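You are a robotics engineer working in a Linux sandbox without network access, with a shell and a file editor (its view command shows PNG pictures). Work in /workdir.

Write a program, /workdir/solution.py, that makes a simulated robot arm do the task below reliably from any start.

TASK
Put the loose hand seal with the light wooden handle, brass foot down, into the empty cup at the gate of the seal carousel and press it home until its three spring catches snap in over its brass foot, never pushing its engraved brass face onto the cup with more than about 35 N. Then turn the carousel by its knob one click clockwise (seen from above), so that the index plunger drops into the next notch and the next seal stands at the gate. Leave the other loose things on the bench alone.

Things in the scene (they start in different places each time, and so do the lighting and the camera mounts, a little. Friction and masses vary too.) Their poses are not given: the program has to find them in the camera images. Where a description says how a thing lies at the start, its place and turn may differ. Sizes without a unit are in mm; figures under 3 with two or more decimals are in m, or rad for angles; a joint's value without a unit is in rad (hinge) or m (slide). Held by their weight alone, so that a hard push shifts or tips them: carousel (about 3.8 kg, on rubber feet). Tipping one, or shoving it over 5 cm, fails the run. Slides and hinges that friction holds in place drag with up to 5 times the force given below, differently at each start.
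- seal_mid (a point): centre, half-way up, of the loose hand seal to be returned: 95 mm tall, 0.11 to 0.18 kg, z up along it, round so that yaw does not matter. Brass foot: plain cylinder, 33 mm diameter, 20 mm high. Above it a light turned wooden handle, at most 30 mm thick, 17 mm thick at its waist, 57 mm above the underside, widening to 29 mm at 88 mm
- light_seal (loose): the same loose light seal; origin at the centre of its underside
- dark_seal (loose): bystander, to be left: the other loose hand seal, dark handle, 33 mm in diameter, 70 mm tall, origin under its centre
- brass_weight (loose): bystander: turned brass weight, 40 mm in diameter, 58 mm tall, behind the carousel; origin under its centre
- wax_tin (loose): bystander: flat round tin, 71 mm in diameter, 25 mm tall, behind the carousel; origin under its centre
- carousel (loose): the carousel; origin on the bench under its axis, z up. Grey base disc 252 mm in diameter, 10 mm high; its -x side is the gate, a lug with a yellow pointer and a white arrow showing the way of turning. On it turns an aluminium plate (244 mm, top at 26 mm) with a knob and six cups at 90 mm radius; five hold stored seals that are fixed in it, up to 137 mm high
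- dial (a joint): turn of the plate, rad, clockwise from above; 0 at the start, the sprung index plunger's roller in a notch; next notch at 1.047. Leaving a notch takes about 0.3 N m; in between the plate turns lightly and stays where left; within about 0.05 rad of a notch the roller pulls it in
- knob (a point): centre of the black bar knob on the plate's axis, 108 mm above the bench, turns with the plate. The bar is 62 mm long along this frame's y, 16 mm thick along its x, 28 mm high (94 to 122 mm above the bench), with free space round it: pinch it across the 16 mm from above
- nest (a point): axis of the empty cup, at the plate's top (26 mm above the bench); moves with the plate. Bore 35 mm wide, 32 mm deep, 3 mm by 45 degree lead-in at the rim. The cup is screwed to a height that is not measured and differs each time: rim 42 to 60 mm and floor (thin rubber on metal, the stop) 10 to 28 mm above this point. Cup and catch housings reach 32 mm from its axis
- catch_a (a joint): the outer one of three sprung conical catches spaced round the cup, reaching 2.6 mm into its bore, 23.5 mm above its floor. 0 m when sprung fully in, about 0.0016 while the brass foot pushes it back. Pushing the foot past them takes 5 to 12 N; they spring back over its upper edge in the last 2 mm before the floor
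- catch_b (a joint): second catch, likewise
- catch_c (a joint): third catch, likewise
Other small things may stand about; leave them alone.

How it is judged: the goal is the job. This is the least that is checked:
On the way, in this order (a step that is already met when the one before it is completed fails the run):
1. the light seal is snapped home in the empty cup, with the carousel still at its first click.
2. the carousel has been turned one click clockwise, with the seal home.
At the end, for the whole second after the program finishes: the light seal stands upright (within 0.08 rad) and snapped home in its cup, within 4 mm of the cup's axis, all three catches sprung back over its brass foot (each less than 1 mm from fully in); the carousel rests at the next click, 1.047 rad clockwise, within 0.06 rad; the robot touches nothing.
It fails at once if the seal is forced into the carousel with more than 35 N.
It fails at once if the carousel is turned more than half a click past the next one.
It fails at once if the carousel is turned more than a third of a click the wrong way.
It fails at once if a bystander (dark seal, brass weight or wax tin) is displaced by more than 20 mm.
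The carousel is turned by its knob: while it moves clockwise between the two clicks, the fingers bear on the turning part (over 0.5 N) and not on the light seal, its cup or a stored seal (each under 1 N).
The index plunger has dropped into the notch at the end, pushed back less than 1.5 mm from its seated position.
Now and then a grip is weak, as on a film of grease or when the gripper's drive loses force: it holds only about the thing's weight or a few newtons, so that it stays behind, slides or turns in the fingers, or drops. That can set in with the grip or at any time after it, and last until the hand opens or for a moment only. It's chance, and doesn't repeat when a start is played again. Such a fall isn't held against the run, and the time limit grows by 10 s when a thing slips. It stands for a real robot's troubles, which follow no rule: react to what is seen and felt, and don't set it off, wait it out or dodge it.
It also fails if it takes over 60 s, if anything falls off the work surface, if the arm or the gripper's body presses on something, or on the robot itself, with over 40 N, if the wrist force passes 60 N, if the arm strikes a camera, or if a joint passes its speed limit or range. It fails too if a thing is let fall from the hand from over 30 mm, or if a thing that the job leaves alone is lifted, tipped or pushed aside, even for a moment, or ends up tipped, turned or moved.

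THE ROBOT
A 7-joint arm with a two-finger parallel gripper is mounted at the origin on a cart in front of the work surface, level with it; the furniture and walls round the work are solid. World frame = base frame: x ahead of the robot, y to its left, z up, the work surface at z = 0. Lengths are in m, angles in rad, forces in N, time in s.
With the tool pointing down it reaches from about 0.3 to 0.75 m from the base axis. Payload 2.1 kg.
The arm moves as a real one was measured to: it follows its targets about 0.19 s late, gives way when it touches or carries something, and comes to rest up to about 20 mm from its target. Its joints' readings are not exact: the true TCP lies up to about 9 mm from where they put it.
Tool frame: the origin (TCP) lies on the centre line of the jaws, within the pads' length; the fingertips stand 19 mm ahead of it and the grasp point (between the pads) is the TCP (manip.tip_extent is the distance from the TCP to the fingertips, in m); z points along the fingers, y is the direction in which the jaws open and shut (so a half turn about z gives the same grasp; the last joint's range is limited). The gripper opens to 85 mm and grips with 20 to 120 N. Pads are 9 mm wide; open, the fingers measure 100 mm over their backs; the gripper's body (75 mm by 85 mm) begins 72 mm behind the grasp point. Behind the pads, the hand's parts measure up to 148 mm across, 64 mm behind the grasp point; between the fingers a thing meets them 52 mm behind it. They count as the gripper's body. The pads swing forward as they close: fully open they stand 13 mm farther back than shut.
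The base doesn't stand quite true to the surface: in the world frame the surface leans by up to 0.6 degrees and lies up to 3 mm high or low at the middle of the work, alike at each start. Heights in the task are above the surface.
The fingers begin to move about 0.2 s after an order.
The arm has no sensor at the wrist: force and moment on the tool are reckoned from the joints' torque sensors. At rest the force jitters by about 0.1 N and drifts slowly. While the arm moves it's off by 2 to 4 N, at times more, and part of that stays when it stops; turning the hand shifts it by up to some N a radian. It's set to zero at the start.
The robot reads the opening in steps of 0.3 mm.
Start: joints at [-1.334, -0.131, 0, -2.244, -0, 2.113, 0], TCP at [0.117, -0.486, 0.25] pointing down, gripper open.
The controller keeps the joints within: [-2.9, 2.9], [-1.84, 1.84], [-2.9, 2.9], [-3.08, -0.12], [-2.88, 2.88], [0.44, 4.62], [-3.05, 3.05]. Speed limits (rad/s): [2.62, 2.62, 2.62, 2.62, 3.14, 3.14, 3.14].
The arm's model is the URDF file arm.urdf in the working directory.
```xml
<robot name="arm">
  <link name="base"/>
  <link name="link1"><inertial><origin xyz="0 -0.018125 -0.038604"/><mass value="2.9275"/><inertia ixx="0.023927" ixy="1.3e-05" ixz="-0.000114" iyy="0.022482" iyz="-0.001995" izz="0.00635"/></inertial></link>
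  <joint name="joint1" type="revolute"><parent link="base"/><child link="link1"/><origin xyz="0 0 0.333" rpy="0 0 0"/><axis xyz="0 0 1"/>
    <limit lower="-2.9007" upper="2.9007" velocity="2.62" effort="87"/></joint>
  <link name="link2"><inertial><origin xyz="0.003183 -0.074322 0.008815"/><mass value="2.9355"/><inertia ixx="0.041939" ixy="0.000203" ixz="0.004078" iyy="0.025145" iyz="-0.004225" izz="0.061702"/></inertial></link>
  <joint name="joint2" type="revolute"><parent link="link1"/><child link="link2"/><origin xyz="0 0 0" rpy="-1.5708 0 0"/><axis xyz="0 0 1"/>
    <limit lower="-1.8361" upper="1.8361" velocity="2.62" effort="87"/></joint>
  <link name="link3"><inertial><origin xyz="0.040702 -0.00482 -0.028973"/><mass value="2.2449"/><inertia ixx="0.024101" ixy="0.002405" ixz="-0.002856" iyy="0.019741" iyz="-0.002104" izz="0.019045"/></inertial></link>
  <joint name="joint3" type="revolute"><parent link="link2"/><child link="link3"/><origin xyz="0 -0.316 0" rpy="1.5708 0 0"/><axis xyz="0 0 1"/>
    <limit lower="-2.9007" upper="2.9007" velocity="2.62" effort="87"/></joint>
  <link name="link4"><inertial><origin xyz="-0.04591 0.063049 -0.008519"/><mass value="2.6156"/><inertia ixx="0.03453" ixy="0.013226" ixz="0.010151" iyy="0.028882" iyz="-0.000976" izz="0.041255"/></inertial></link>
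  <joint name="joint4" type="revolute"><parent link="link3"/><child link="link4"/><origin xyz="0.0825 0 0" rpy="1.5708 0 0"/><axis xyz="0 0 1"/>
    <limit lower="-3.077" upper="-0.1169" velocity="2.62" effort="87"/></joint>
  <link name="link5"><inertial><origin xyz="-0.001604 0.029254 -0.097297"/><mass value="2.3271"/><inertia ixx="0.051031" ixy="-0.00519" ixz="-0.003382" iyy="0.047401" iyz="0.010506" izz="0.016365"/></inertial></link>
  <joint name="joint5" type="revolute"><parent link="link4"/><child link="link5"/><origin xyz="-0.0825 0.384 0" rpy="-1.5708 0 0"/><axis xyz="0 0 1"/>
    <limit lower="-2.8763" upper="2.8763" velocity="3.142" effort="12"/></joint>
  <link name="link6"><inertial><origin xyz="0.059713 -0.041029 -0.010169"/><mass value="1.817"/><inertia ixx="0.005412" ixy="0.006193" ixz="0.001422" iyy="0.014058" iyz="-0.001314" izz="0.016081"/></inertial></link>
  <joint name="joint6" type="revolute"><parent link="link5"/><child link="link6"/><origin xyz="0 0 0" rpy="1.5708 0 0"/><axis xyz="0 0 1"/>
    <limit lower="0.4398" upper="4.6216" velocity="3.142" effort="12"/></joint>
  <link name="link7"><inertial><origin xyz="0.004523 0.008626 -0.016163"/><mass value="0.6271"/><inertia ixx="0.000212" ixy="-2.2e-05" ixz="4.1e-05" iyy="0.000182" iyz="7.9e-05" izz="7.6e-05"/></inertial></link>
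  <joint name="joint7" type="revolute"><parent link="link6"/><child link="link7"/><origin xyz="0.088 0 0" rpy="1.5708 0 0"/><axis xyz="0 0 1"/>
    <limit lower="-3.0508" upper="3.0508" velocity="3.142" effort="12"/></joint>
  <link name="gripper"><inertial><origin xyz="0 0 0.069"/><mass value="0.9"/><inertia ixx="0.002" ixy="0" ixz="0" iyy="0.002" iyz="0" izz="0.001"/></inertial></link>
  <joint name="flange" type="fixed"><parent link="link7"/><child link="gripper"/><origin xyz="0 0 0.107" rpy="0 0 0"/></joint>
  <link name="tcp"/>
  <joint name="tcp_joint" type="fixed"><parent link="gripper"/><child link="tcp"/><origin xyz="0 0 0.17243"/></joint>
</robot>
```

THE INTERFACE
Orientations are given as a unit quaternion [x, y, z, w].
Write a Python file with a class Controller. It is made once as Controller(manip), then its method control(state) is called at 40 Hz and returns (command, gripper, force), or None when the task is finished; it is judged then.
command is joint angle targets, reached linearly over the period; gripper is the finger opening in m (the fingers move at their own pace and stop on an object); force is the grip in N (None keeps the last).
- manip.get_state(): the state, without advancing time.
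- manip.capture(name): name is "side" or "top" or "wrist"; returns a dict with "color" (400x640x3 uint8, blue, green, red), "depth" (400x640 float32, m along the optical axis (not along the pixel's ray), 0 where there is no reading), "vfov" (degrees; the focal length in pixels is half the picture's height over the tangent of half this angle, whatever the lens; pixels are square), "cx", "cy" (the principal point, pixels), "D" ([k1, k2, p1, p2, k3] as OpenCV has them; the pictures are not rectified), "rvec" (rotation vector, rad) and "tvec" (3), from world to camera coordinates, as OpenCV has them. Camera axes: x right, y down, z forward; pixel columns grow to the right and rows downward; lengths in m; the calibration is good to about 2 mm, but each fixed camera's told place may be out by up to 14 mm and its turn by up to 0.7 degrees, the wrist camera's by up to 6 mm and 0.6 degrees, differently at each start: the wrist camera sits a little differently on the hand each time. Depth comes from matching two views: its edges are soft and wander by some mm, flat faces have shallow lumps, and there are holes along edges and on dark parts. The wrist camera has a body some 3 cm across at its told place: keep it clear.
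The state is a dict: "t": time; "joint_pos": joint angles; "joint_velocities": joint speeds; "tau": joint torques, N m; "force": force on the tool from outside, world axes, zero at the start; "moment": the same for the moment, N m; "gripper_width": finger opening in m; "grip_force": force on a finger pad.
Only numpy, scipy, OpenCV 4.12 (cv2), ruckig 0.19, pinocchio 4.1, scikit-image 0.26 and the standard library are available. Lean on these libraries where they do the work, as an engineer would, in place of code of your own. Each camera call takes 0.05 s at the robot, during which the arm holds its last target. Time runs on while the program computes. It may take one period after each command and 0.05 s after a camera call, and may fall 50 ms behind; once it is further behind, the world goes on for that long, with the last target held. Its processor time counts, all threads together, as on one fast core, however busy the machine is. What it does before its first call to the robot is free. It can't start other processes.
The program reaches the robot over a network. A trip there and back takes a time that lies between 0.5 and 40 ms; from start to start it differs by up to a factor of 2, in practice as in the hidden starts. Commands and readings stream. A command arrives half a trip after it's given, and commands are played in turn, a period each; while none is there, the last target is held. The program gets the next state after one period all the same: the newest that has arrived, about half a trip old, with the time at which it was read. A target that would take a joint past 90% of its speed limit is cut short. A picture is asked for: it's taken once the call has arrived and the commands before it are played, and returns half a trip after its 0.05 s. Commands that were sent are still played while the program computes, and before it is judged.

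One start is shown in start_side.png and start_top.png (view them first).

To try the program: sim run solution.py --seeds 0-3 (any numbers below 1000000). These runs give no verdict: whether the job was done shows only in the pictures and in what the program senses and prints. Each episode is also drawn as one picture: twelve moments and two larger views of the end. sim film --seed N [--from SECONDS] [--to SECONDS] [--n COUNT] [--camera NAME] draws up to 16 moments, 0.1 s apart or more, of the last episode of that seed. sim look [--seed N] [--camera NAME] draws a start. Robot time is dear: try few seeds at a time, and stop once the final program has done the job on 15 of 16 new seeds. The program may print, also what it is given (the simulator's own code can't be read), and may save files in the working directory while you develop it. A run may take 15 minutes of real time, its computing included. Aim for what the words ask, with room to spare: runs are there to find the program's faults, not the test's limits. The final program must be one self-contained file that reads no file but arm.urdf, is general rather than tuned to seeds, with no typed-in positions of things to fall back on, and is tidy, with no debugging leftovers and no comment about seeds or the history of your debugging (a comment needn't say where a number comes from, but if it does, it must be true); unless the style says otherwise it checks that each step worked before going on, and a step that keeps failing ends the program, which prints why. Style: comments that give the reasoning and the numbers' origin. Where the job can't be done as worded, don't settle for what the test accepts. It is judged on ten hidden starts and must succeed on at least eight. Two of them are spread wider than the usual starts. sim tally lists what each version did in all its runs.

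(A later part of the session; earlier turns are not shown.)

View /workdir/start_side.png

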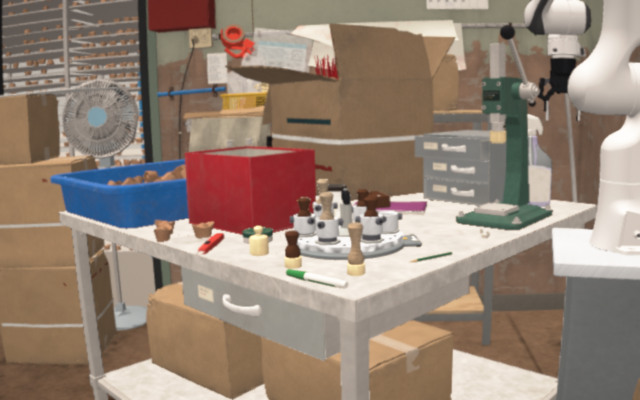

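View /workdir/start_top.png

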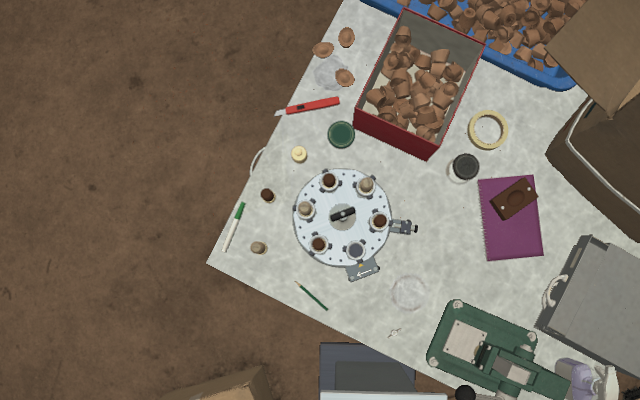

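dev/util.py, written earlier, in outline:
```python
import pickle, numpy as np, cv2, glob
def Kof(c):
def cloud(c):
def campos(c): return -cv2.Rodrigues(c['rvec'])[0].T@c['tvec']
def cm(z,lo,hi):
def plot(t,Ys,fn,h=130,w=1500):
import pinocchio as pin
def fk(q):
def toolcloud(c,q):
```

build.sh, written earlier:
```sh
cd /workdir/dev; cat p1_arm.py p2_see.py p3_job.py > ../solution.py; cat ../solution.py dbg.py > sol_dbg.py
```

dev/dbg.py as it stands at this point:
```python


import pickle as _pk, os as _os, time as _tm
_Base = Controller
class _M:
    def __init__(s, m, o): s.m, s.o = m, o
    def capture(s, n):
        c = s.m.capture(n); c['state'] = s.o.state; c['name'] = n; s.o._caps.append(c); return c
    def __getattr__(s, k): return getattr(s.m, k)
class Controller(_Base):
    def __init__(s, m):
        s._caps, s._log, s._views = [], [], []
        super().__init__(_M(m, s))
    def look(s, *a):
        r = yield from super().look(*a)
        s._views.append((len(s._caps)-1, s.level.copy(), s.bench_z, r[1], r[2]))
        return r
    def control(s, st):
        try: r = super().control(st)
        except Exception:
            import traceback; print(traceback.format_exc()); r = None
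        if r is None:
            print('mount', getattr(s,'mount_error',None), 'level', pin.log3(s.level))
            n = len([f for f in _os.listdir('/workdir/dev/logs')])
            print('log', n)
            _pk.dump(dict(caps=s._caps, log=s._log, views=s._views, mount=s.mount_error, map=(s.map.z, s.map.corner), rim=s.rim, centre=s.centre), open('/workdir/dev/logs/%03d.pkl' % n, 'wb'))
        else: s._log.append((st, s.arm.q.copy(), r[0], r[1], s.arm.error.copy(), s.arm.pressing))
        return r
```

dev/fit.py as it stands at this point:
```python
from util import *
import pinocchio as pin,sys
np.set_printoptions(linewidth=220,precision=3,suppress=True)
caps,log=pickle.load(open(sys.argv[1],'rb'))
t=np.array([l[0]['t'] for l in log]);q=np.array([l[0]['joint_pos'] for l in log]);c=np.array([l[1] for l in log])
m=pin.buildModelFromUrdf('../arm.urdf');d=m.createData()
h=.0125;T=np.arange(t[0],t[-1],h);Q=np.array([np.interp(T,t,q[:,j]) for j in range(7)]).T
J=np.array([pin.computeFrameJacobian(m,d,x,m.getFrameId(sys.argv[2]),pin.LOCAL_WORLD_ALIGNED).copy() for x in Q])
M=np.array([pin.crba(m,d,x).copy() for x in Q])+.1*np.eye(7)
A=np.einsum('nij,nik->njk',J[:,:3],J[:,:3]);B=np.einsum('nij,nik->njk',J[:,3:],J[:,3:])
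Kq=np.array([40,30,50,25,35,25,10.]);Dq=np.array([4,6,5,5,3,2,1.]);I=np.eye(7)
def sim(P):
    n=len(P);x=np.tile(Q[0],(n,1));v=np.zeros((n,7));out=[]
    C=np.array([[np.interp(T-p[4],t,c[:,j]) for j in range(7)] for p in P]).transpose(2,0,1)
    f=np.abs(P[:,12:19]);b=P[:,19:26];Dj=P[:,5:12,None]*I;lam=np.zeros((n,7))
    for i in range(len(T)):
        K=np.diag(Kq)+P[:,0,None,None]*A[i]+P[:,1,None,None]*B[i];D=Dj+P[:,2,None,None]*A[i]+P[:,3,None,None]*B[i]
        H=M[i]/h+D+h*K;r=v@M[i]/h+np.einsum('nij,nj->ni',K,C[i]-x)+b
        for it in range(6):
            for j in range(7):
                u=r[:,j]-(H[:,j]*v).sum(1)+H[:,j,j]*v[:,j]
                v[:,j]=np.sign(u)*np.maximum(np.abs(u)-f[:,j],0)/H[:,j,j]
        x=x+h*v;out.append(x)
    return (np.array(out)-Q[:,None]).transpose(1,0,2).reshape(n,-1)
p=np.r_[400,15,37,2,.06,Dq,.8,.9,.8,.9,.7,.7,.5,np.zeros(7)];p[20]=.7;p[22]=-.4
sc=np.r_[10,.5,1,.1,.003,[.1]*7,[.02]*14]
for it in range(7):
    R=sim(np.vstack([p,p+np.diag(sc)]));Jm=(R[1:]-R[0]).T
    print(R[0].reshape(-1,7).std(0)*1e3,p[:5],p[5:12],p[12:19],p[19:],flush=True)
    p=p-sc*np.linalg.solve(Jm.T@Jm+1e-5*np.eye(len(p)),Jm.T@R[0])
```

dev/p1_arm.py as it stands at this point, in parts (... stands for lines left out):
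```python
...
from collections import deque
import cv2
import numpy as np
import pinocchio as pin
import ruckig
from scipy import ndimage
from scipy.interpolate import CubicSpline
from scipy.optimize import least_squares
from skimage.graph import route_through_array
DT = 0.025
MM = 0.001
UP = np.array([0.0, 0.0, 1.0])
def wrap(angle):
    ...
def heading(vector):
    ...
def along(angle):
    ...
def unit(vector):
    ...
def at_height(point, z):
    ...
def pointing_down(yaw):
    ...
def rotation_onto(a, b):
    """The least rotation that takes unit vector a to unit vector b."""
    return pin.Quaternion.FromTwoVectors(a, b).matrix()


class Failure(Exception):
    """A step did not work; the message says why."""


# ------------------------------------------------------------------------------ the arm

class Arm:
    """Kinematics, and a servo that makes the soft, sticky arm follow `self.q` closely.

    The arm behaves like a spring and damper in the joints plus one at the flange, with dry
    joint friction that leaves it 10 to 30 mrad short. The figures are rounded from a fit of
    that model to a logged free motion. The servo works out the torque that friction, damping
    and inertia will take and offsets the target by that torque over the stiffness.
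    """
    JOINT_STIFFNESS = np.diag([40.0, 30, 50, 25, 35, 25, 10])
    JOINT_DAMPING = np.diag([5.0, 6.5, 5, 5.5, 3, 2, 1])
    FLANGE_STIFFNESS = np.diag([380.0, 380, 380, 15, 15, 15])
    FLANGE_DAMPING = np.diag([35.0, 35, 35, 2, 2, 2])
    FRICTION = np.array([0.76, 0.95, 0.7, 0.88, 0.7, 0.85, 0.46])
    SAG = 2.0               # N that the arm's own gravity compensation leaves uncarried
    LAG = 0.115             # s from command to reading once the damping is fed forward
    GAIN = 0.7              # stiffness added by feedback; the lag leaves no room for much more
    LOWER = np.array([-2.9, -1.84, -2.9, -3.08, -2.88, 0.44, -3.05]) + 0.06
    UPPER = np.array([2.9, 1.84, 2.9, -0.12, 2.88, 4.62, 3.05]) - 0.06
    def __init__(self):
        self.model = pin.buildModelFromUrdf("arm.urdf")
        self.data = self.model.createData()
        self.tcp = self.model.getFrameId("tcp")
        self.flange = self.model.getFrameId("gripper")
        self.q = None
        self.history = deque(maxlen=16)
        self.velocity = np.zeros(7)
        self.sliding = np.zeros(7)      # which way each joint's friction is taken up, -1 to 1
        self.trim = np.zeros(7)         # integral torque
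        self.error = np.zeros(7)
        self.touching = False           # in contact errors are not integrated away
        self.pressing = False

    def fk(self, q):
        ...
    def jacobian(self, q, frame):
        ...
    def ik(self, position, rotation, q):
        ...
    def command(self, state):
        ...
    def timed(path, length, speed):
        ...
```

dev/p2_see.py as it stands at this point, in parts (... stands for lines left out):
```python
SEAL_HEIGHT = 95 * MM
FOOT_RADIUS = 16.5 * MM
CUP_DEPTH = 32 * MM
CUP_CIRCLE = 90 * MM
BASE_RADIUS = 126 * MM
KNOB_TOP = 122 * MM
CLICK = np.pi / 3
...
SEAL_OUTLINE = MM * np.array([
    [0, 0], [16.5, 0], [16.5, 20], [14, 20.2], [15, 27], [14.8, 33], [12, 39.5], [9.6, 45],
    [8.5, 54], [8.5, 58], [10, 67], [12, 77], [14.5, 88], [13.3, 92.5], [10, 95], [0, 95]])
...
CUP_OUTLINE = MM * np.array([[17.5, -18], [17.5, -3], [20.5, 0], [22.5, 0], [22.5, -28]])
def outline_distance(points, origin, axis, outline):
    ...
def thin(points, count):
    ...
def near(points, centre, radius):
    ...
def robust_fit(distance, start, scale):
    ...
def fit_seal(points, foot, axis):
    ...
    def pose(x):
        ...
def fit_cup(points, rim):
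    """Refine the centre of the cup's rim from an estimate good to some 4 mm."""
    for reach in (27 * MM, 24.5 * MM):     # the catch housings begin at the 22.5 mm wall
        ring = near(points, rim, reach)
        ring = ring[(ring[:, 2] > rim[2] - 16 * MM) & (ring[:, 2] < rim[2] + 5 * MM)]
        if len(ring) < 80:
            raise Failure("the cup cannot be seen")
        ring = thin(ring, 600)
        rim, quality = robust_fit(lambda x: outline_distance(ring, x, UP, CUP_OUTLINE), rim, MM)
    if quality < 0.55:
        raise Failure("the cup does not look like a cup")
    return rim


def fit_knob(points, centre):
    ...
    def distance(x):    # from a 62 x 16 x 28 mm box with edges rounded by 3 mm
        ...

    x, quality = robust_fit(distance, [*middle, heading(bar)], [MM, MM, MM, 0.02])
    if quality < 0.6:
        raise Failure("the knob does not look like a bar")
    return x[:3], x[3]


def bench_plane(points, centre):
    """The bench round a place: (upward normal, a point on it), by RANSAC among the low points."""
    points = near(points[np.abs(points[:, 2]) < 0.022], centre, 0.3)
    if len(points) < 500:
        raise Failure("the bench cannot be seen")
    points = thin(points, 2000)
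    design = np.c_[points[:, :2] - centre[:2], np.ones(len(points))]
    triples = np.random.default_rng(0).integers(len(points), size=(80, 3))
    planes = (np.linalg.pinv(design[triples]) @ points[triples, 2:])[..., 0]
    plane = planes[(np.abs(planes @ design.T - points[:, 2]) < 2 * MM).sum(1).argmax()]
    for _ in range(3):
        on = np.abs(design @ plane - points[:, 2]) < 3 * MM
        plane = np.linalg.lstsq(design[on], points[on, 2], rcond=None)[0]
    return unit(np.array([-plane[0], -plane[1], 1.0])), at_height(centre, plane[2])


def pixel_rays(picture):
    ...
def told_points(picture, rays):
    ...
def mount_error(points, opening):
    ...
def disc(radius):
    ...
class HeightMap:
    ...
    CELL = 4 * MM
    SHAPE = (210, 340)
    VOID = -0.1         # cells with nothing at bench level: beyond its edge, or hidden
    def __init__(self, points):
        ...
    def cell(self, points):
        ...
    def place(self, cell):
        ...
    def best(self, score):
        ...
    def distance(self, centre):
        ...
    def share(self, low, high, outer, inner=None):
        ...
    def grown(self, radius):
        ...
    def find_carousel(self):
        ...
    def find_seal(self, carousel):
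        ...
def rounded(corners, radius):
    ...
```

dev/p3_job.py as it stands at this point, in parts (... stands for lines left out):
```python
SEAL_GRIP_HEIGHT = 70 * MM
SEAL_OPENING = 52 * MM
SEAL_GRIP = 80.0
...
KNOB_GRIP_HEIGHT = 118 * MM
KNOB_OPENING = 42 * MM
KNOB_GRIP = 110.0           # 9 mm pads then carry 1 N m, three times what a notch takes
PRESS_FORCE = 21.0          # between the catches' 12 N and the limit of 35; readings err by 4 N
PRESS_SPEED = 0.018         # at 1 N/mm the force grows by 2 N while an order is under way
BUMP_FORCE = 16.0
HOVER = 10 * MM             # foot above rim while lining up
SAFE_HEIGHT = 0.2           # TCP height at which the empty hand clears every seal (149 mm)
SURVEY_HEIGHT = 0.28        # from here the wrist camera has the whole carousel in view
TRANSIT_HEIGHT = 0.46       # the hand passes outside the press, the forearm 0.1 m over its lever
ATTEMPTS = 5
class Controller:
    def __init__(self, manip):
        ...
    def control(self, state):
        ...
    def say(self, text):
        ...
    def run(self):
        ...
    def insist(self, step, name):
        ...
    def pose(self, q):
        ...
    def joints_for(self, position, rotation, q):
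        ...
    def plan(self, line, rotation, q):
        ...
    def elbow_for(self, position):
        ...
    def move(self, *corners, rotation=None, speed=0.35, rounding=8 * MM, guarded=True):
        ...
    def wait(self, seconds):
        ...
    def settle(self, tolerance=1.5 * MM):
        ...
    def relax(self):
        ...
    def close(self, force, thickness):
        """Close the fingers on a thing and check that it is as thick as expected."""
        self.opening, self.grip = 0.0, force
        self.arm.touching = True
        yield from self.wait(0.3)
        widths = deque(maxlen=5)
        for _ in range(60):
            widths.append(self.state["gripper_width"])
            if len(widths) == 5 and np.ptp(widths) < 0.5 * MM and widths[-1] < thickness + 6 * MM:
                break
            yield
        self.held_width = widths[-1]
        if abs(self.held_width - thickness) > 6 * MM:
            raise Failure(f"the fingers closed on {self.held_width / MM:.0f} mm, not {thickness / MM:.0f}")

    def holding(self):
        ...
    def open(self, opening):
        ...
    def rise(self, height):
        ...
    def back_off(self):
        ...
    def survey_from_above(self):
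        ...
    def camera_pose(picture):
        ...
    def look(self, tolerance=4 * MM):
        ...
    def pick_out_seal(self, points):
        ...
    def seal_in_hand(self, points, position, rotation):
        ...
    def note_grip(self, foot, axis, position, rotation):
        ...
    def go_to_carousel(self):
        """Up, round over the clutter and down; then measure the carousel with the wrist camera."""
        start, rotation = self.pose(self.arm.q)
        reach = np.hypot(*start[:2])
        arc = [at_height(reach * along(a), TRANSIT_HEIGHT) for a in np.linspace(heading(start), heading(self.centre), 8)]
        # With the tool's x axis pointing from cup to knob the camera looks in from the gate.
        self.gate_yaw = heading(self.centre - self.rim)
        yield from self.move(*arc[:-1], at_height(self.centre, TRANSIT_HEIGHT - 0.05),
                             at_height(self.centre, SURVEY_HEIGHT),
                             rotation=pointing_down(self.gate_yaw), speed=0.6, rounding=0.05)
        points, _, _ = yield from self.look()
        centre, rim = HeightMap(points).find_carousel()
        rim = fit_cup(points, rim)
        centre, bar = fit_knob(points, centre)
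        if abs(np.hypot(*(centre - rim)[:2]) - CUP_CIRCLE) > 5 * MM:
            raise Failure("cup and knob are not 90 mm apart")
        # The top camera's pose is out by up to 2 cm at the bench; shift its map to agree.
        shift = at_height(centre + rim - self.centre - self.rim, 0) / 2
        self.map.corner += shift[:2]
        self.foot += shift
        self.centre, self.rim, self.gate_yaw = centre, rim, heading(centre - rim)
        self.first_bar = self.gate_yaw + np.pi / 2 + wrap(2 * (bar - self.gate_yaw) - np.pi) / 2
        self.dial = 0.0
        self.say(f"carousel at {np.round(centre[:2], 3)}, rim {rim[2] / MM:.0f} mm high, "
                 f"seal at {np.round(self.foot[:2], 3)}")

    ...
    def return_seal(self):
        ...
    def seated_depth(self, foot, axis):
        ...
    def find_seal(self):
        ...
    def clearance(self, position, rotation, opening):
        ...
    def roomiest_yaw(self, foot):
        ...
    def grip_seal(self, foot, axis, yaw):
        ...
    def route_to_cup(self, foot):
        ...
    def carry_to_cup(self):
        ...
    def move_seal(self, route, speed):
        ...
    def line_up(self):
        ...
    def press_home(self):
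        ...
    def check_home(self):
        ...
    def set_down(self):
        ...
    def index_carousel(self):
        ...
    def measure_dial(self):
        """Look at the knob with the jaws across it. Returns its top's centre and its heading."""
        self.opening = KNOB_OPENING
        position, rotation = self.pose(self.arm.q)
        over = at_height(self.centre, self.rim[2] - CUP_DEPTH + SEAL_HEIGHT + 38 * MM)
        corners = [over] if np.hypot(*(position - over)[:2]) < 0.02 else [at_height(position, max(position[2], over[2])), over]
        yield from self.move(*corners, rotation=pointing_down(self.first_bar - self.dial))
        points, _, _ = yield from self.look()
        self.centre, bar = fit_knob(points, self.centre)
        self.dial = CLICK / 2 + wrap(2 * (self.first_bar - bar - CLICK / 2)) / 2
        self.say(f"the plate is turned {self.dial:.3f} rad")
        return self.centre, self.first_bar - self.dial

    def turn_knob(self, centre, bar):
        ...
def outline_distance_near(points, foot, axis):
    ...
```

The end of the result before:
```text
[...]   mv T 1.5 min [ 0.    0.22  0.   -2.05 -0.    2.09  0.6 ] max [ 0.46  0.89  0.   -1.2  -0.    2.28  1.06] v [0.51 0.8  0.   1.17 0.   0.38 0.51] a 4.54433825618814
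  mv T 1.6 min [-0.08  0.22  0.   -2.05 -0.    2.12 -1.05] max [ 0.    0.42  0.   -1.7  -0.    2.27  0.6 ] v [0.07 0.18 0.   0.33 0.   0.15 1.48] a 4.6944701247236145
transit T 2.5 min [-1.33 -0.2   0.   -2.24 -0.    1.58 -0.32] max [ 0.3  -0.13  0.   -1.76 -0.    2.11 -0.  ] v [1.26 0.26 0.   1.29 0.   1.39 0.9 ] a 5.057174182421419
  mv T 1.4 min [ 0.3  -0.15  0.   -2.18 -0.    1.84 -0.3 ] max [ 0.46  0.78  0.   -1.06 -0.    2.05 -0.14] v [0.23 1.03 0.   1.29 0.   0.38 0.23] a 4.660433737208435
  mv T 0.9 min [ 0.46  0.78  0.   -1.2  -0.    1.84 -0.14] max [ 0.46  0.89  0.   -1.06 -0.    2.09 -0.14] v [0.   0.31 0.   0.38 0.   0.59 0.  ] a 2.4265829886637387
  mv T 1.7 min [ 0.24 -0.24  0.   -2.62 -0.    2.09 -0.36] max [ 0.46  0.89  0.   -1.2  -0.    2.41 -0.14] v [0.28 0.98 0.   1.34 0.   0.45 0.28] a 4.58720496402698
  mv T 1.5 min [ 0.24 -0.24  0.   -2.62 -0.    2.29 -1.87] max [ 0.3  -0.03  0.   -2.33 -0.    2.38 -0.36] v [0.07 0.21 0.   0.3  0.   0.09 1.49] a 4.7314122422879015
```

```bash
cd /workdir; sim run dev/sol_dbg.py --seeds 1
```

```text
seed 1: ran (26.72 s)
  peaks (forces smoothed over 0.04 s; joint_speed as a share of its limit): {'wrist_N': 22.41, 'joint_speed': 0.55}
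  printed:
    [  2.8 s] carousel at [0.542 0.059], rim 74 mm high, seal at [0.504 0.247]
    [ 11.5 s] foot 0.9 mm off the cup's axis, leaning 0.011 rad
    [ 16.4 s] pressed with 21 N, 33.4 mm deep by the hand's travel
    [ 18.0 s] the seal is home: 32.9 mm deep, leaning 0.024 rad
    [ 19.6 s] the plate is turned -0.030 rad
    [ 25.3 s] the plate is turned 1.025 rad
    [ 25.3 s] done: the seal is home and the carousel stands at the next click
    mount [ 0.0021839   0.00536303 -0.00090509] level [ 9.63264342e-03  2.71112317e-02 -4.75167884e-05]
    log 0
seed 1 drawn, picture: /workdir/pics/film_4_1.png
1 run
```

```bash
cd /workdir/dev; cat > show.py <<'E'
from util import *
import sys
d=pickle.load(open('logs/%03d.pkl'%int(sys.argv[1]),'rb'));log=d['log']
t=np.array([l[0]['t'] for l in log]);g=lambda k:np.array([l[0][k] for l in log])
P=np.array([fk(x)[0] for x in g('joint_pos')]);D=np.array([fk(l[1])[0] for l in log]);E=np.array([fk(l[0]['joint_pos']+l[4])[0] for l in log])-P
k=(t>float(sys.argv[2]))&(t<float(sys.argv[3])) if len(sys.argv)>2 else t>-1
plot(t[k],[('z',[D[k,2],P[k,2]]),('err xyz',list(np.clip(E[k],-.006,.006).T)),('qerr 1 2 4 6',list(np.clip(np.array([l[4] for l in log])[k][:,[0,1,3,5]],-.02,.02).T)),('F',list(g('force')[k].T)),('Mz',[g('moment')[k,2]]),('w',[g('gripper_width')[k]]),('grip',[g('grip_force')[k]]),('e7',[np.array([l[4][6] for l in log])[k]])],'v2.png')
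ims=[]
for c in d['caps'][2:]:
    im=c['color'][60:360,120:520].copy();cv2.putText(im,'%.1f'%c['state']['t'],(5,20),0,.6,(0,0,255),2);ims.append(im)
while len(ims)%4: ims.append(ims[0]*0)
cv2.imwrite('v.png',np.vstack([np.hstack(ims[i:i+4]) for i in range(0,len(ims),4)]))
E
python show.py 0
```

View /workdir/pics/film_4_1.png

View /workdir/dev/v.png

View /workdir/dev/v2.png

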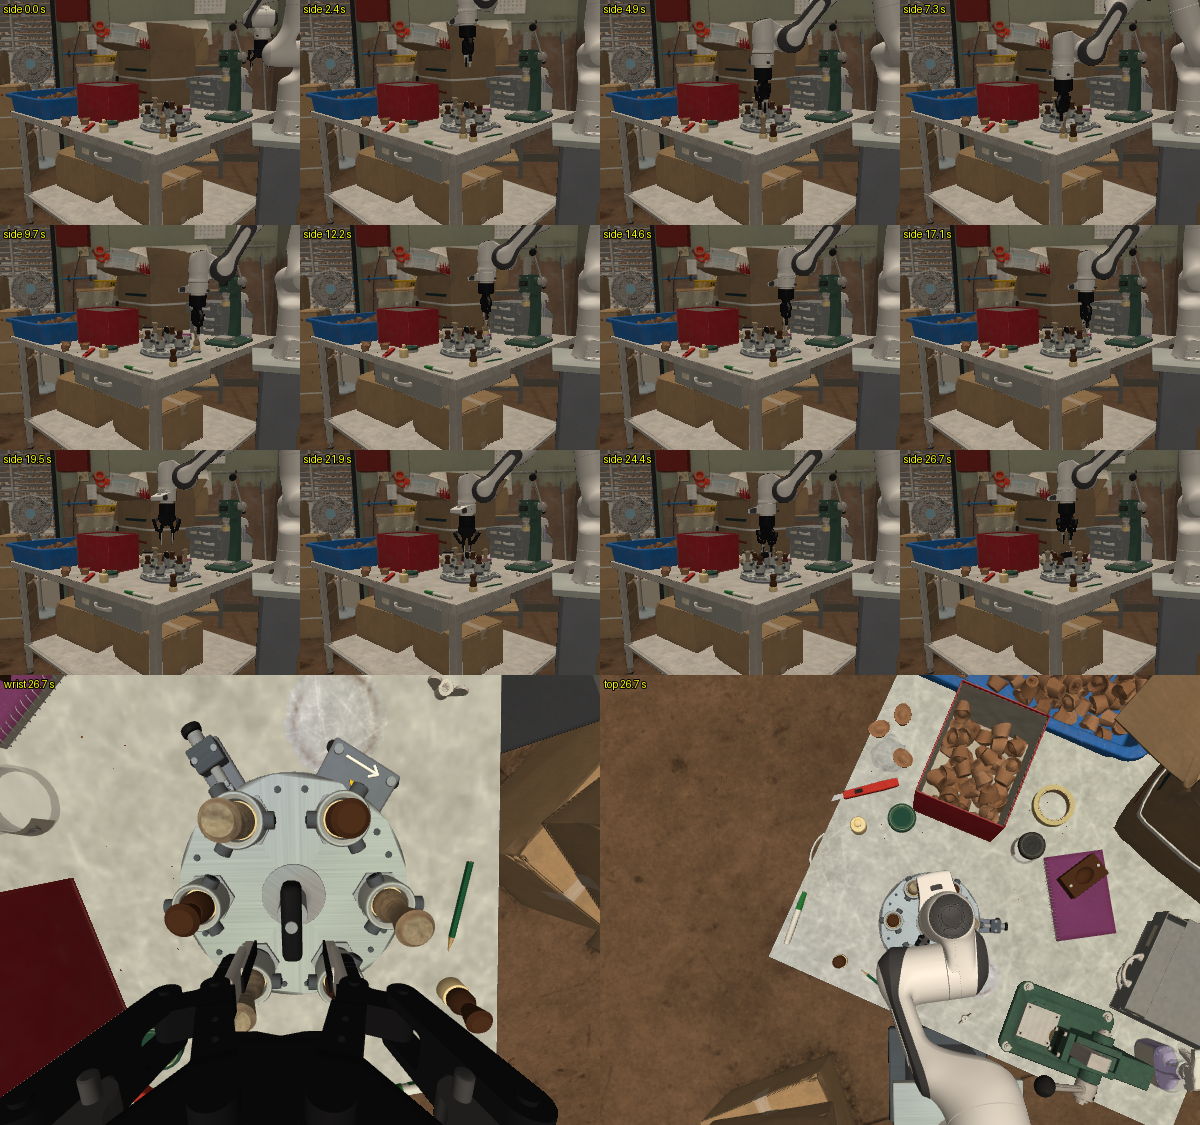

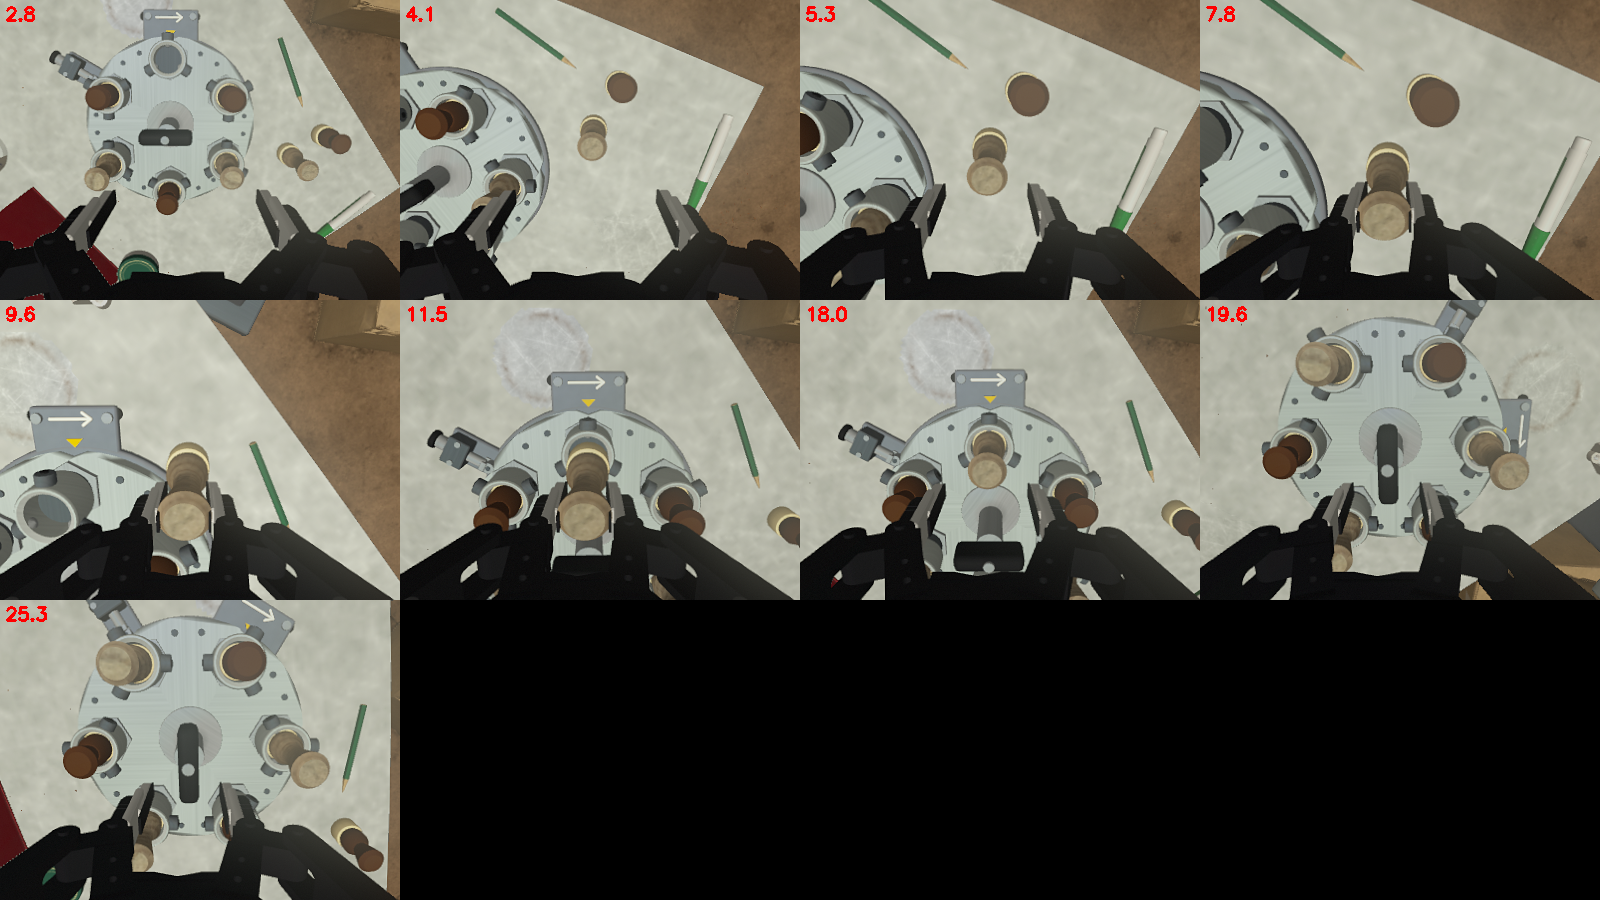

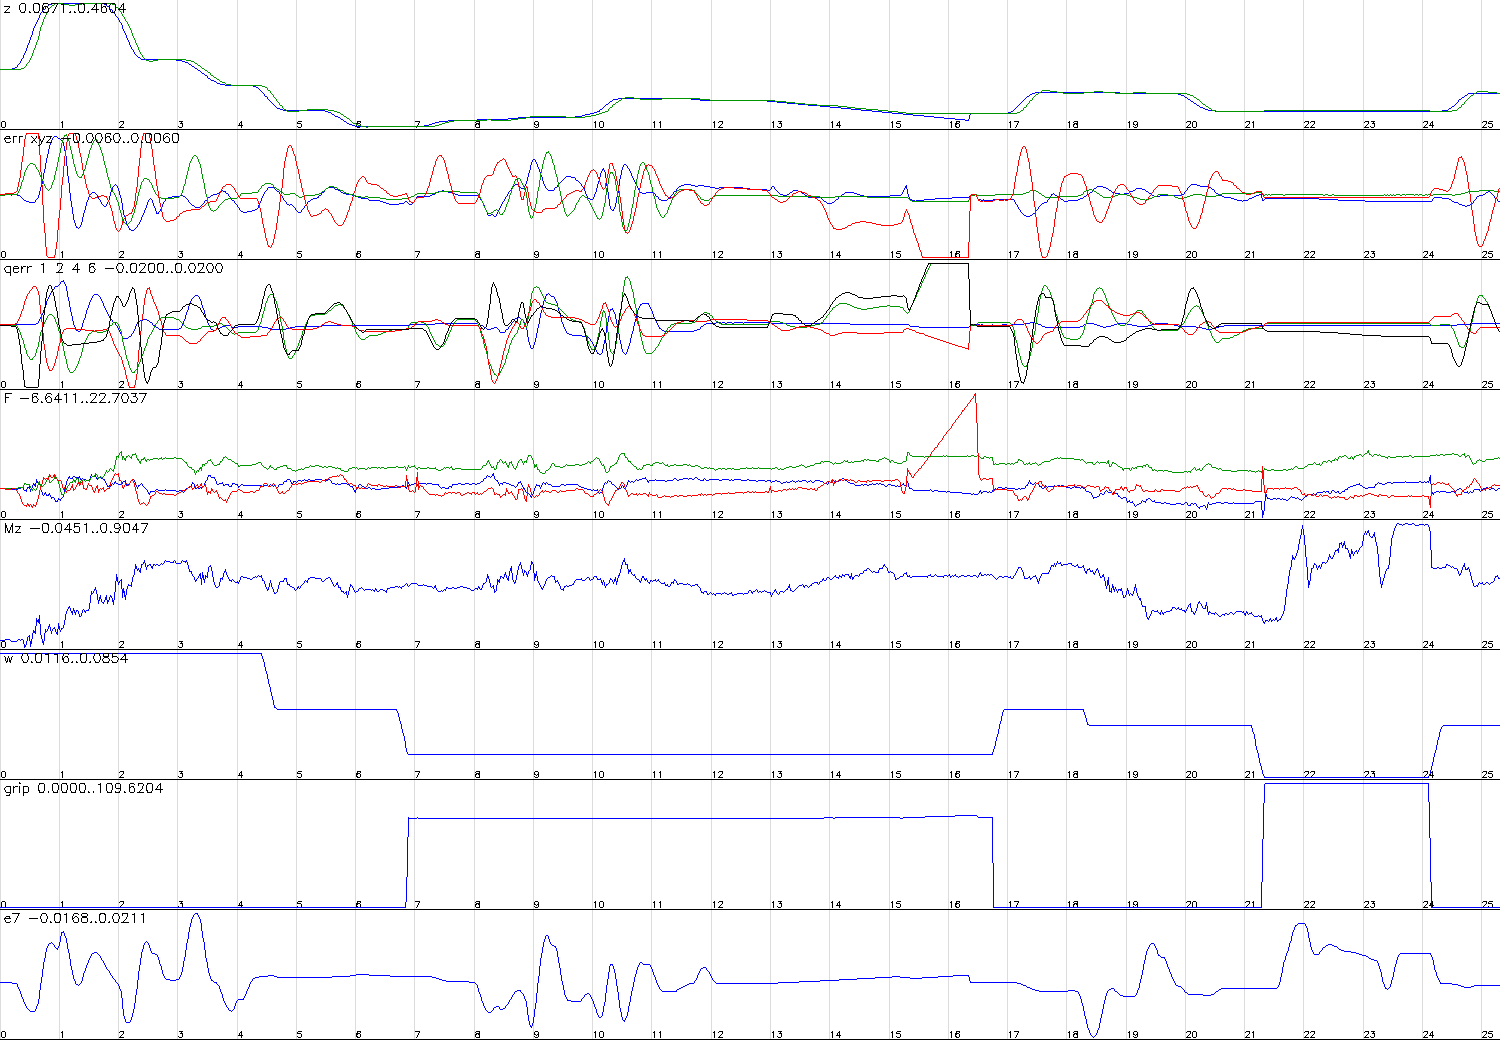

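```bash
cd /workdir/dev; cat > rep.py <<'E'
import os,sys,pickle;os.chdir('/workdir')
exec(open('solution.py').read())
np.set_printoptions(linewidth=220,precision=4,suppress=True)
def load(n):
    d=pickle.load(open('dev/logs/%03d.pkl'%n,'rb'));c=Controller(None);c0=d['caps'][1];rays=pixel_rays(c0)
    X=c.camera_pose(c0).inverse()*pin.SE3(*c.arm.fk(c0['state']['joint_pos'])[::-1]);V=[]
    for i,lev,bz,p,R in d['views']:
        pic=d['caps'][i];dep=pic['depth'].ravel();k=(dep>0)&(dep<.75);T=(rays[k]*dep[k,None]-X.translation)@X.rotation-d['mount']
        x,y,z=T.T;w=pic['state']['gripper_width'];kk=(z>-.036)&~((z<.026)&(abs(x)<.016)&(abs(abs(y)-w/2-.01)<.012))
        V.append(dict(t=pic['state']['t'],P=T[kk]@R.T+p,p=p,R=R,col=pic['color'].reshape(-1,3)[k][kk],pic=pic))
    c.map=HeightMap(np.zeros((1,3)));c.map.z,c.map.corner=d['map'];c.rim=d['rim'];c.centre=d['centre']
    return d,c,V
E
cat > t3.py <<'E'
exec(open('rep.py').read());sys.path.insert(0,'dev');from util import scat
d,c,V=load(0);ims=[]
for v in (V[0],V[-3],V[-2],V[-1]):
    ce,bar=fit_knob(v['P'],c.centre);out=[]
    for k in range(6):
        g=ce+.09*along(bar+np.pi/2+k*np.pi/3);r=near(v['P'],g,.025);r=r[(np.hypot(*(r-g)[:,:2].T)>.018)]
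        try:
            z=np.percentile(r[r[:,2]<.09,2],85);x=fit_cup(v['P'][np.hypot(*(v['P']-g)[:,:2].T)>.0165],at_height(g,z));out.append((round(wrap(heading(x-ce)),3),round(np.hypot(*(x-ce)[:2])*1e3,1)))
        except Exception as e: pass
    print(v['t'],ce,bar,[tuple(map(float,o)) for o in sorted(out)])
    Q=(v['P']-at_height(ce,0))@pin.exp3(bar*UP);k=(np.hypot(Q[:,0],Q[:,1])<.045)&(Q[:,2]>.1)&(Q[:,2]<.13);Q[:,2]*=-1
    ims.append(np.hstack([scat(Q[k],v['col'][k],0,1,(-40,40),(-20,20),8),scat(Q[k],v['col'][k],1,2,(-20,20),(-130,-90),8)]))
cv2.imwrite('dev/v.png',np.vstack(ims))
E
python t3.py
sed -e "s/^caps,log=.*/log=pickle.load(open('logs\/000.pkl','rb'))['log'];log=[l for l in log if l[0]['t']<13]/" -e "s/c=np.array(\[l\[1\]/c=np.array([l[2]/" -e "s/+.1\*np.eye(7)//" -e "s/H=M\[i\]\/h+D+h\*K;r=v@M\[i\]\/h/Mi=M[i]+P[:,26:33,None]*I;H=Mi\/h+D+h*K;r=np.einsum('nij,nj->ni',Mi,v)\/h/" -e "s/np.zeros(7)\];p/np.zeros(7),[.1]*7];p/" -e "s/\[.02\]\*14/[.02]*21/" -e "s/2,.06,Dq/2,.11,Dq/" fit.py > fit2.py; OMP_NUM_THREADS=1 python fit2.py x gripper
```

View /workdir/dev/v.png

```text
2.8167 [0.5424 0.059  0.1223] 2.0066621219948133 [(-2.689, 90.3), (-1.652, 90.1), (-0.608, 89.1), (0.45, 88.5), (1.507, 89.2), (2.553, 90.5)]
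17.9667 [0.5435 0.0587 0.1223] -1.1183182886851437 [(-2.696, 91.4), (-1.656, 90.5), (-0.609, 89.1), (2.559, 90.7)]
19.65 [0.5428 0.0596 0.1222] 2.036653192860621 [(-2.674, 90.1), (-1.637, 90.6), (-0.602, 90.3), (0.439, 89.0), (1.503, 88.6), (2.556, 88.9)]
25.3333 [0.5433 0.0595 0.1221] 0.9819065008343717 [(-2.688, 90.6), (-1.651, 90.3), (-0.61, 89.2), (0.453, 88.7), (1.507, 88.5), (2.561, 89.8)]
[7.434 6.927 1.84  7.084 1.505 7.369 3.854] [400.    15.    37.     2.     0.11] [4. 6. 5. 5. 3. 2. 1.] [0.8 0.9 0.8 0.9 0.7 0.7 0.5] [ 0.   0.7  0.  -0.4  0.   0.   0.   0.1  0.1  0.1  0.1  0.1  0.1  0.1]
[1.073 3.037 0.755 2.371 0.837 2.007 0.974] [369.352  12.853  33.815   1.65    0.125] [4.478 6.415 4.994 5.293 2.985 1.918 0.919] [0.78  1.067 0.775 0.91  0.727 0.807 0.445] [ 0.023  1.126 -0.112 -0.431 -0.073  0.091 -0.068  0.117  0.221  0.096  0.151  0.126  0.045  0.042]
[0.947 3.025 0.568 2.359 0.911 1.685 0.773] [373.276  13.065  32.849   1.676   0.125] [4.813 6.219 4.992 5.402 3.124 1.828 0.932] [0.775 1.125 0.75  0.902 0.707 0.848 0.434] [-0.014  1.255 -0.139 -0.553 -0.082  0.064 -0.065  0.108  0.273  0.093  0.147  0.115  0.052  0.045]
[0.904 3.078 0.505 2.363 0.838 1.724 0.727] [372.77   12.808  32.209   1.647   0.126] [4.947 6.143 4.987 5.402 3.15  1.826 0.926] [0.771 1.153 0.734 0.912 0.727 0.846 0.427] [-0.027  1.328 -0.163 -0.625 -0.085  0.041 -0.064  0.1    0.287  0.092  0.148  0.116  0.049  0.045]
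[0.881 3.068 0.433 2.392 1.001 1.736 0.755] [380.285  13.397  32.806   1.705   0.126] [4.943 6.14  4.988 5.404 3.277 1.811 0.93 ] [0.767 1.172 0.725 0.921 0.701 0.853 0.434] [-0.037  1.381 -0.182 -0.668 -0.085  0.026 -0.064  0.112  0.301  0.091  0.153  0.104  0.047  0.045]
[0.871 3.085 0.398 2.396 0.891 1.763 0.698] [378.907  13.359  32.696   1.711   0.125] [5.006 6.13  4.99  5.413 3.256 1.82  0.929] [0.763 1.177 0.706 0.924 0.728 0.853 0.433] [-0.043  1.407 -0.191 -0.696 -0.089  0.016 -0.064  0.111  0.306  0.09   0.156  0.112  0.048  0.047]
[0.869 3.081 0.382 2.409 1.042 1.776 0.733] [381.18   13.749  32.67    1.747   0.126] [5.006 6.134 4.997 5.407 3.368 1.811 0.932] [0.766 1.183 0.691 0.928 0.7   0.857 0.438] [-0.047  1.426 -0.204 -0.712 -0.091  0.01  -0.065  0.108  0.307  0.089  0.157  0.102  0.045  0.045]
```

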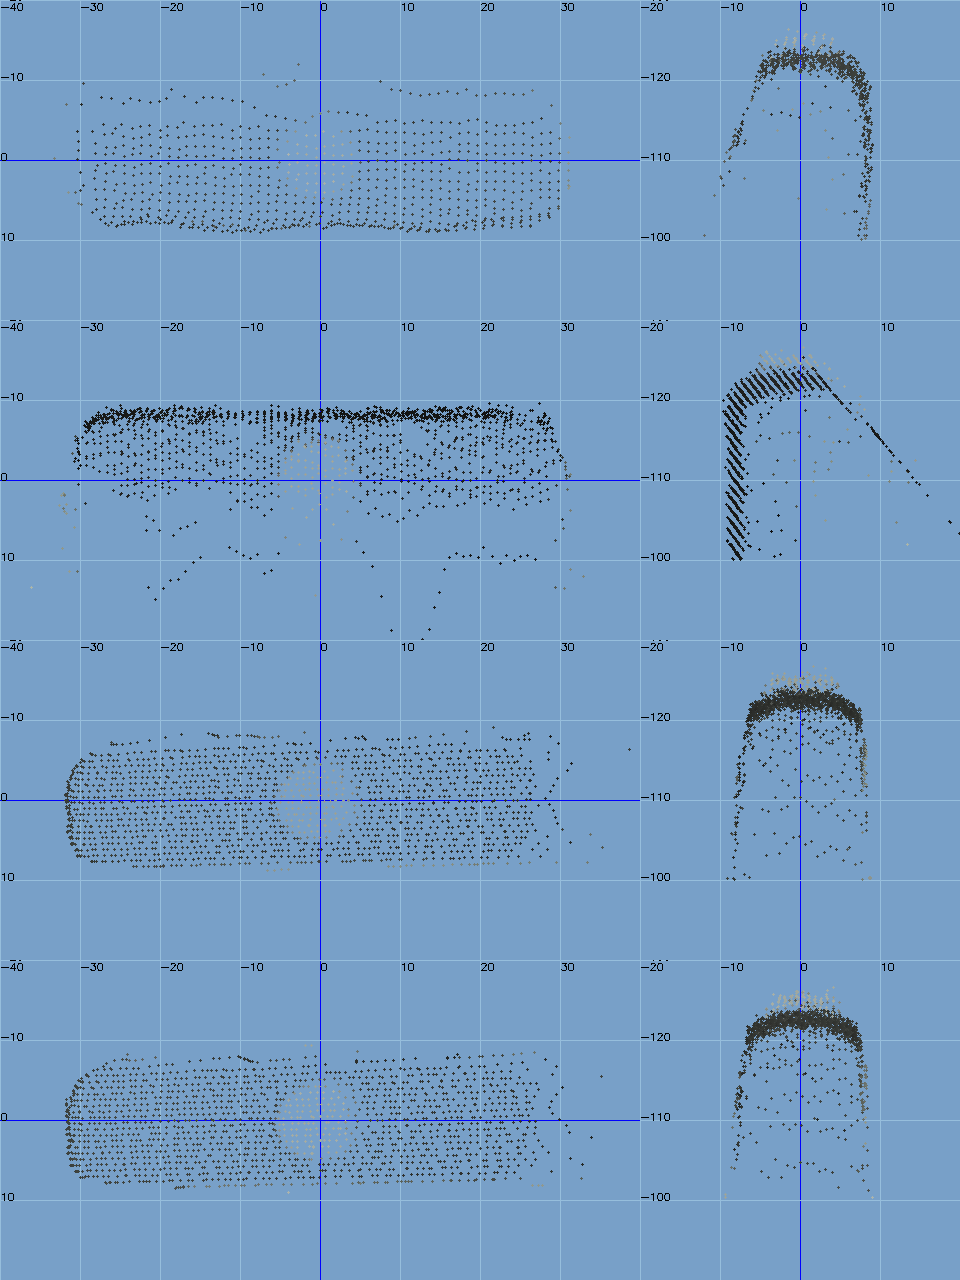

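```bash
cd /workdir/dev; python - <<'E'
def sub(fn,*pairs):
    s=open(fn).read()
    for a,b in zip(pairs[::2],pairs[1::2]):
        assert s.count(a)>=1,a
        s=s.replace(a,b)
    open(fn,'w').write(s)
open('ed.py','w').write('''def sub(fn,*pairs):
    s=open(fn).read()
    for a,b in zip(pairs[::2],pairs[1::2]):
        assert s.count(a)>=1,a
        s=s.replace(a,b)
    open(fn,'w').write(s)
def between(fn,a,b,new):
    s=open(fn).read();i=s.index(a);j=s.index(b,i) if b else len(s);open(fn,'w').write(s[:i]+new+s[j:])
''')
from ed import *
sub('p1_arm.py',"[5.0, 6.5, 5, 5.5, 3, 2, 1]","[5.0, 6.2, 5, 5.4, 3.2, 1.8, 0.95]","380, 15, 15, 15]","380, 14, 14, 14]","[35.0, 35, 35, 2, 2, 2]","[33.0, 33, 33, 1.8, 1.8, 1.8]",
"[0.76, 0.95, 0.7, 0.88, 0.7, 0.85, 0.46])","[0.76, 1.1, 0.7, 0.92, 0.7, 0.85, 0.44])\n    ROTOR_INERTIA = np.array([0.11, 0.3, 0.09, 0.16, 0.1, 0.05, 0.05])","SAG = 2.0 ","SAG = 2.5 ","LAG = 0.115","LAG = 0.125",
"        self.data = self.model","        self.model.armature[:] = self.ROTOR_INERTIA\n        self.data = self.model","GAIN = 0.7","GAIN = 0.6")
sub('p2_see.py',"def bench_plane(",'''def fit_plate(points, centre):
    """The turning part's centre and the heading of its bar (to within half a turn).

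    The short, black bar gives the heading only to 0.02 rad. It says where the six cups are
    to be found, and their rims, 180 mm apart, give it some four times better.
    """
    centre, bar = fit_knob(points, centre)
    points = near(points[(points[:, 2] > 0.045) & (points[:, 2] < 0.092)], centre, BASE_RADIUS)
    spokes, rims = [], []
    for spoke in np.exp(1j * (np.pi / 2 + CLICK * np.arange(6))):
        guess = centre + CUP_CIRCLE * along(bar + np.angle(spoke))
        wall = points[np.abs(np.hypot(*(points - guess)[:, :2].T) - 21 * MM) < 4.5 * MM]
        if len(wall) < 150:
            continue
        try:
            rims.append(complex(*fit_cup(wall, at_height(guess, np.percentile(wall[:, 2], 85)))[:2]))
            spokes.append(spoke)
        except Failure:
            continue        # hidden behind a finger or a seal; three cups are enough
    while len(rims) >= 3:
        design = np.c_[np.ones(len(rims)), spokes]
        middle, turn = np.linalg.lstsq(design, rims, rcond=None)[0]
        miss = np.abs(design @ [middle, turn] - rims)
        if miss.max() < 1.5 * MM:
            return np.array([middle.real, middle.imag, 0.0]), np.angle(turn)
        del rims[miss.argmax()], spokes[miss.argmax()]
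    raise Failure("the cups round the knob cannot be made out")


def bench_plane(''',"thin(ring, 600)","thin(ring, 400)")
sub('p3_job.py',"centre, bar = fit_knob(points, centre)","centre, bar = fit_plate(points, centre)","self.centre, bar = fit_knob(","self.centre, bar = fit_plate(",
'''        if abs(self.held_width - thickness) > 6 * MM:''','''        if not -9 * MM < self.held_width - thickness < 4 * MM:      # the pads give by up to 5 mm''')
E
sh build.sh; cd ..; sim run dev/sol_dbg.py --seeds 17,7,4,19,25,9 2>&1
```

```text
seed 17: ran (27.19 s, 0.16 s of it while the program computed)
  peaks (forces smoothed over 0.04 s; joint_speed as a share of its limit): {'wrist_N': 22.06, 'joint_speed': 0.56}
  printed:
    [  3.0 s] carousel at [ 0.533 -0.026], rim 72 mm high, seal at [0.599 0.154]
    [ 12.5 s] foot 2.6 mm off the cup's axis, leaning 0.015 rad
    [ 13.2 s] foot 1.0 mm off the cup's axis, leaning 0.006 rad
    [ 17.0 s] pressed with 22 N, 33.5 mm deep by the hand's travel
    [ 18.8 s] the seal is home: 32.9 mm deep, leaning 0.022 rad
    [ 20.4 s] the plate is turned -0.002 rad
    [ 25.7 s] the plate is turned 1.046 rad
    [ 25.7 s] done: the seal is home and the carousel stands at the next click
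    mount [-0.00379286  0.00233111 -0.00431775] level [ 1.00307990e-02  2.03144922e-02 -3.07808596e-05]
    log 3
seed 7: ran (26.52 s, 0.07 s of it while the program computed)
  peaks (forces smoothed over 0.04 s; joint_speed as a share of its limit): {'wrist_N': 22.32, 'joint_speed': 0.55}
  printed:
    [  2.6 s] carousel at [ 0.569 -0.063], rim 74 mm high, seal at [0.513 0.299]
    [ 12.0 s] foot 1.7 mm off the cup's axis, leaning 0.007 rad
    [ 16.4 s] pressed with 21 N, 33.5 mm deep by the hand's travel
    [ 18.1 s] the seal is home: 32.9 mm deep, leaning 0.018 rad
    [ 19.8 s] the plate is turned -0.000 rad
    [ 25.1 s] the plate is turned 1.047 rad
    [ 25.1 s] done: the seal is home and the carousel stands at the next click
    mount [ 8.17877336e-06  2.87252834e-03 -1.71763400e-03] level [ 1.17587375e-02  2.67206831e-02 -7.61124581e-05]
    log 4
seed 4: ran (8.92 s, 0.1 s of it while the program computed)
  peaks (forces smoothed over 0.04 s; joint_speed as a share of its limit): {'wrist_N': 4.45, 'joint_speed': 0.54}
  printed:
    [  2.9 s] carousel at [0.532 0.018], rim 79 mm high, seal at [0.574 0.229]
    [  7.5 s] returning the seal: the seal is not where it should be in the fingers
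    Traceback (most recent call last):
      File "/workdir/dev/sol_dbg.py", line 499, in insist
        return (yield from step())
                ^^^^^^^^^^^^^^^^^
      File "/workdir/dev/sol_dbg.py", line 741, in return_seal
        yield from self.carry_to_cup()
      File "/workdir/dev/sol_dbg.py", line 822, in carry_to_cup
        foot, _ = self.seal_in_hand(*(yield from self.look()))
                  ~~~~~~~~~~~~~~~~~^^^^^^^^^^^^^^^^^^^^^^^^^^^
      File "/workdir/dev/sol_dbg.py", line 698, in seal_in_hand
        raise Failure("the seal is not where it should be in the fingers")
    program.Failure: the seal is not where it should be in the fingers
    
    During handling of the above exception, another exception occurred:
    
    Traceback (most recent call last):
      File "/workdir/dev/sol_dbg.py", line 976, in control
        try: r = super().control(st)
                 ~~~~~~~~~~~~~~~^^^^
      File "/workdir/dev/sol_dbg.py", line 476, in control
        next(self.job)
        ~~~~^^^^^^^^^^
      File "/workdir/dev/sol_dbg.py", line 491, in run
        yield from self.insist(self.return_seal, "returning the seal")
      File "/workdir/dev/sol_dbg.py", line 502, in insist
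        yield from self.back_off()
      File "/workdir/dev/sol_dbg.py", line 608, in back_off
        yield from self.set_down()
      File "/workdir/dev/sol_dbg.py", line 905, in set_down
        yield from self.move(position - max(self.foot[2], 0) * UP, speed=0.08, guarded=False)
      File "/workdir/dev/sol_dbg.py", line 544, in move
        for self.arm.q in self.arm.timed(path, length, speed):
                          ~~~~~~~~~~~~~~^^^^^^^^^^^^^^^^^^^^^
      File "/workdir/dev/sol_dbg.py", line 169, in timed
        return CubicSpline(clock, path)([profile.at_time(tick)[0][0] for tick in ticks])
               ~~~~~~~~~~~^^^^^^^^^^^^^
    ValueError: `x` must be strictly increasing sequence.
    
    mount [-0.00154804  0.00117526  0.00427807] level [ 0.00821256  0.02851982 -0.00014353]
    log 1
seed 19: ran (25.57 s, 0.21 s of it while the program computed)
  peaks (forces smoothed over 0.04 s; joint_speed as a share of its limit): {'wrist_N': 21.02, 'joint_speed': 0.53}
  printed:
    [  3.2 s] carousel at [0.624 0.07 ], rim 74 mm high, seal at [0.51  0.214]
    [ 10.7 s] foot 1.1 mm off the cup's axis, leaning 0.000 rad
    [ 15.6 s] pressed with 21 N, 33.6 mm deep by the hand's travel
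    [ 17.0 s] the seal is home: 32.8 mm deep, leaning 0.015 rad
    [ 18.8 s] the plate is turned -0.006 rad
    [ 24.1 s] the plate is turned 1.047 rad
    [ 24.1 s] done: the seal is home and the carousel stands at the next click
    mount [ 0.00104971  0.00426738 -0.00037074] level [1.39830622e-02 1.88556823e-02 1.36261371e-05]
    log 2
seed 25: ran (24.93 s, 0.05 s of it while the program computed)
  peaks (forces smoothed over 0.04 s; joint_speed as a share of its limit): {'wrist_N': 23.44, 'joint_speed': 0.54}
  printed:
    [  2.6 s] carousel at [ 0.586 -0.032], rim 68 mm high, seal at [0.525 0.266]
    [ 10.7 s] foot 0.6 mm off the cup's axis, leaning 0.002 rad
    [ 15.1 s] pressed with 21 N, 33.7 mm deep by the hand's travel
    [ 16.5 s] the seal is home: 32.8 mm deep, leaning 0.014 rad
    [ 18.3 s] the plate is turned -0.009 rad
    [ 23.5 s] the plate is turned 1.046 rad
    [ 23.5 s] done: the seal is home and the carousel stands at the next click
    mount [ 0.00234448  0.00492688 -0.00057917] level [ 2.23019177e-02  2.23617153e-02 -5.78477478e-05]
    log 5
seed 9: ran (26.17 s, 0.13 s of it while the program computed)
  peaks (forces smoothed over 0.04 s; joint_speed as a share of its limit): {'wrist_N': 21.63, 'joint_speed': 0.53}
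  printed:
    [  3.0 s] carousel at [ 0.615 -0.004], rim 81 mm high, seal at [0.648 0.238]
    [ 11.4 s] foot 1.6 mm off the cup's axis, leaning 0.010 rad
    [ 16.2 s] pressed with 22 N, 33.5 mm deep by the hand's travel
    [ 17.6 s] the seal is home: 33.0 mm deep, leaning 0.022 rad
    [ 19.4 s] the plate is turned 0.002 rad
    [ 24.7 s] the plate is turned 1.049 rad
    [ 24.7 s] done: the seal is home and the carousel stands at the next click
    mount [-0.00033648 -0.00123033 -0.0015745 ] level [ 1.76920640e-02  1.78017813e-02 -1.07800826e-05]
    log 6
seed 4 drawn, picture: /workdir/pics/film_10_4.png
seed 7 drawn, picture: /workdir/pics/film_10_7.png
seed 9 drawn, picture: /workdir/pics/film_10_9.png
seed 17 drawn, picture: /workdir/pics/film_10_17.png
seed 19 drawn, picture: /workdir/pics/film_10_19.png
seed 25 drawn, picture: /workdir/pics/film_10_25.png
6 run
```

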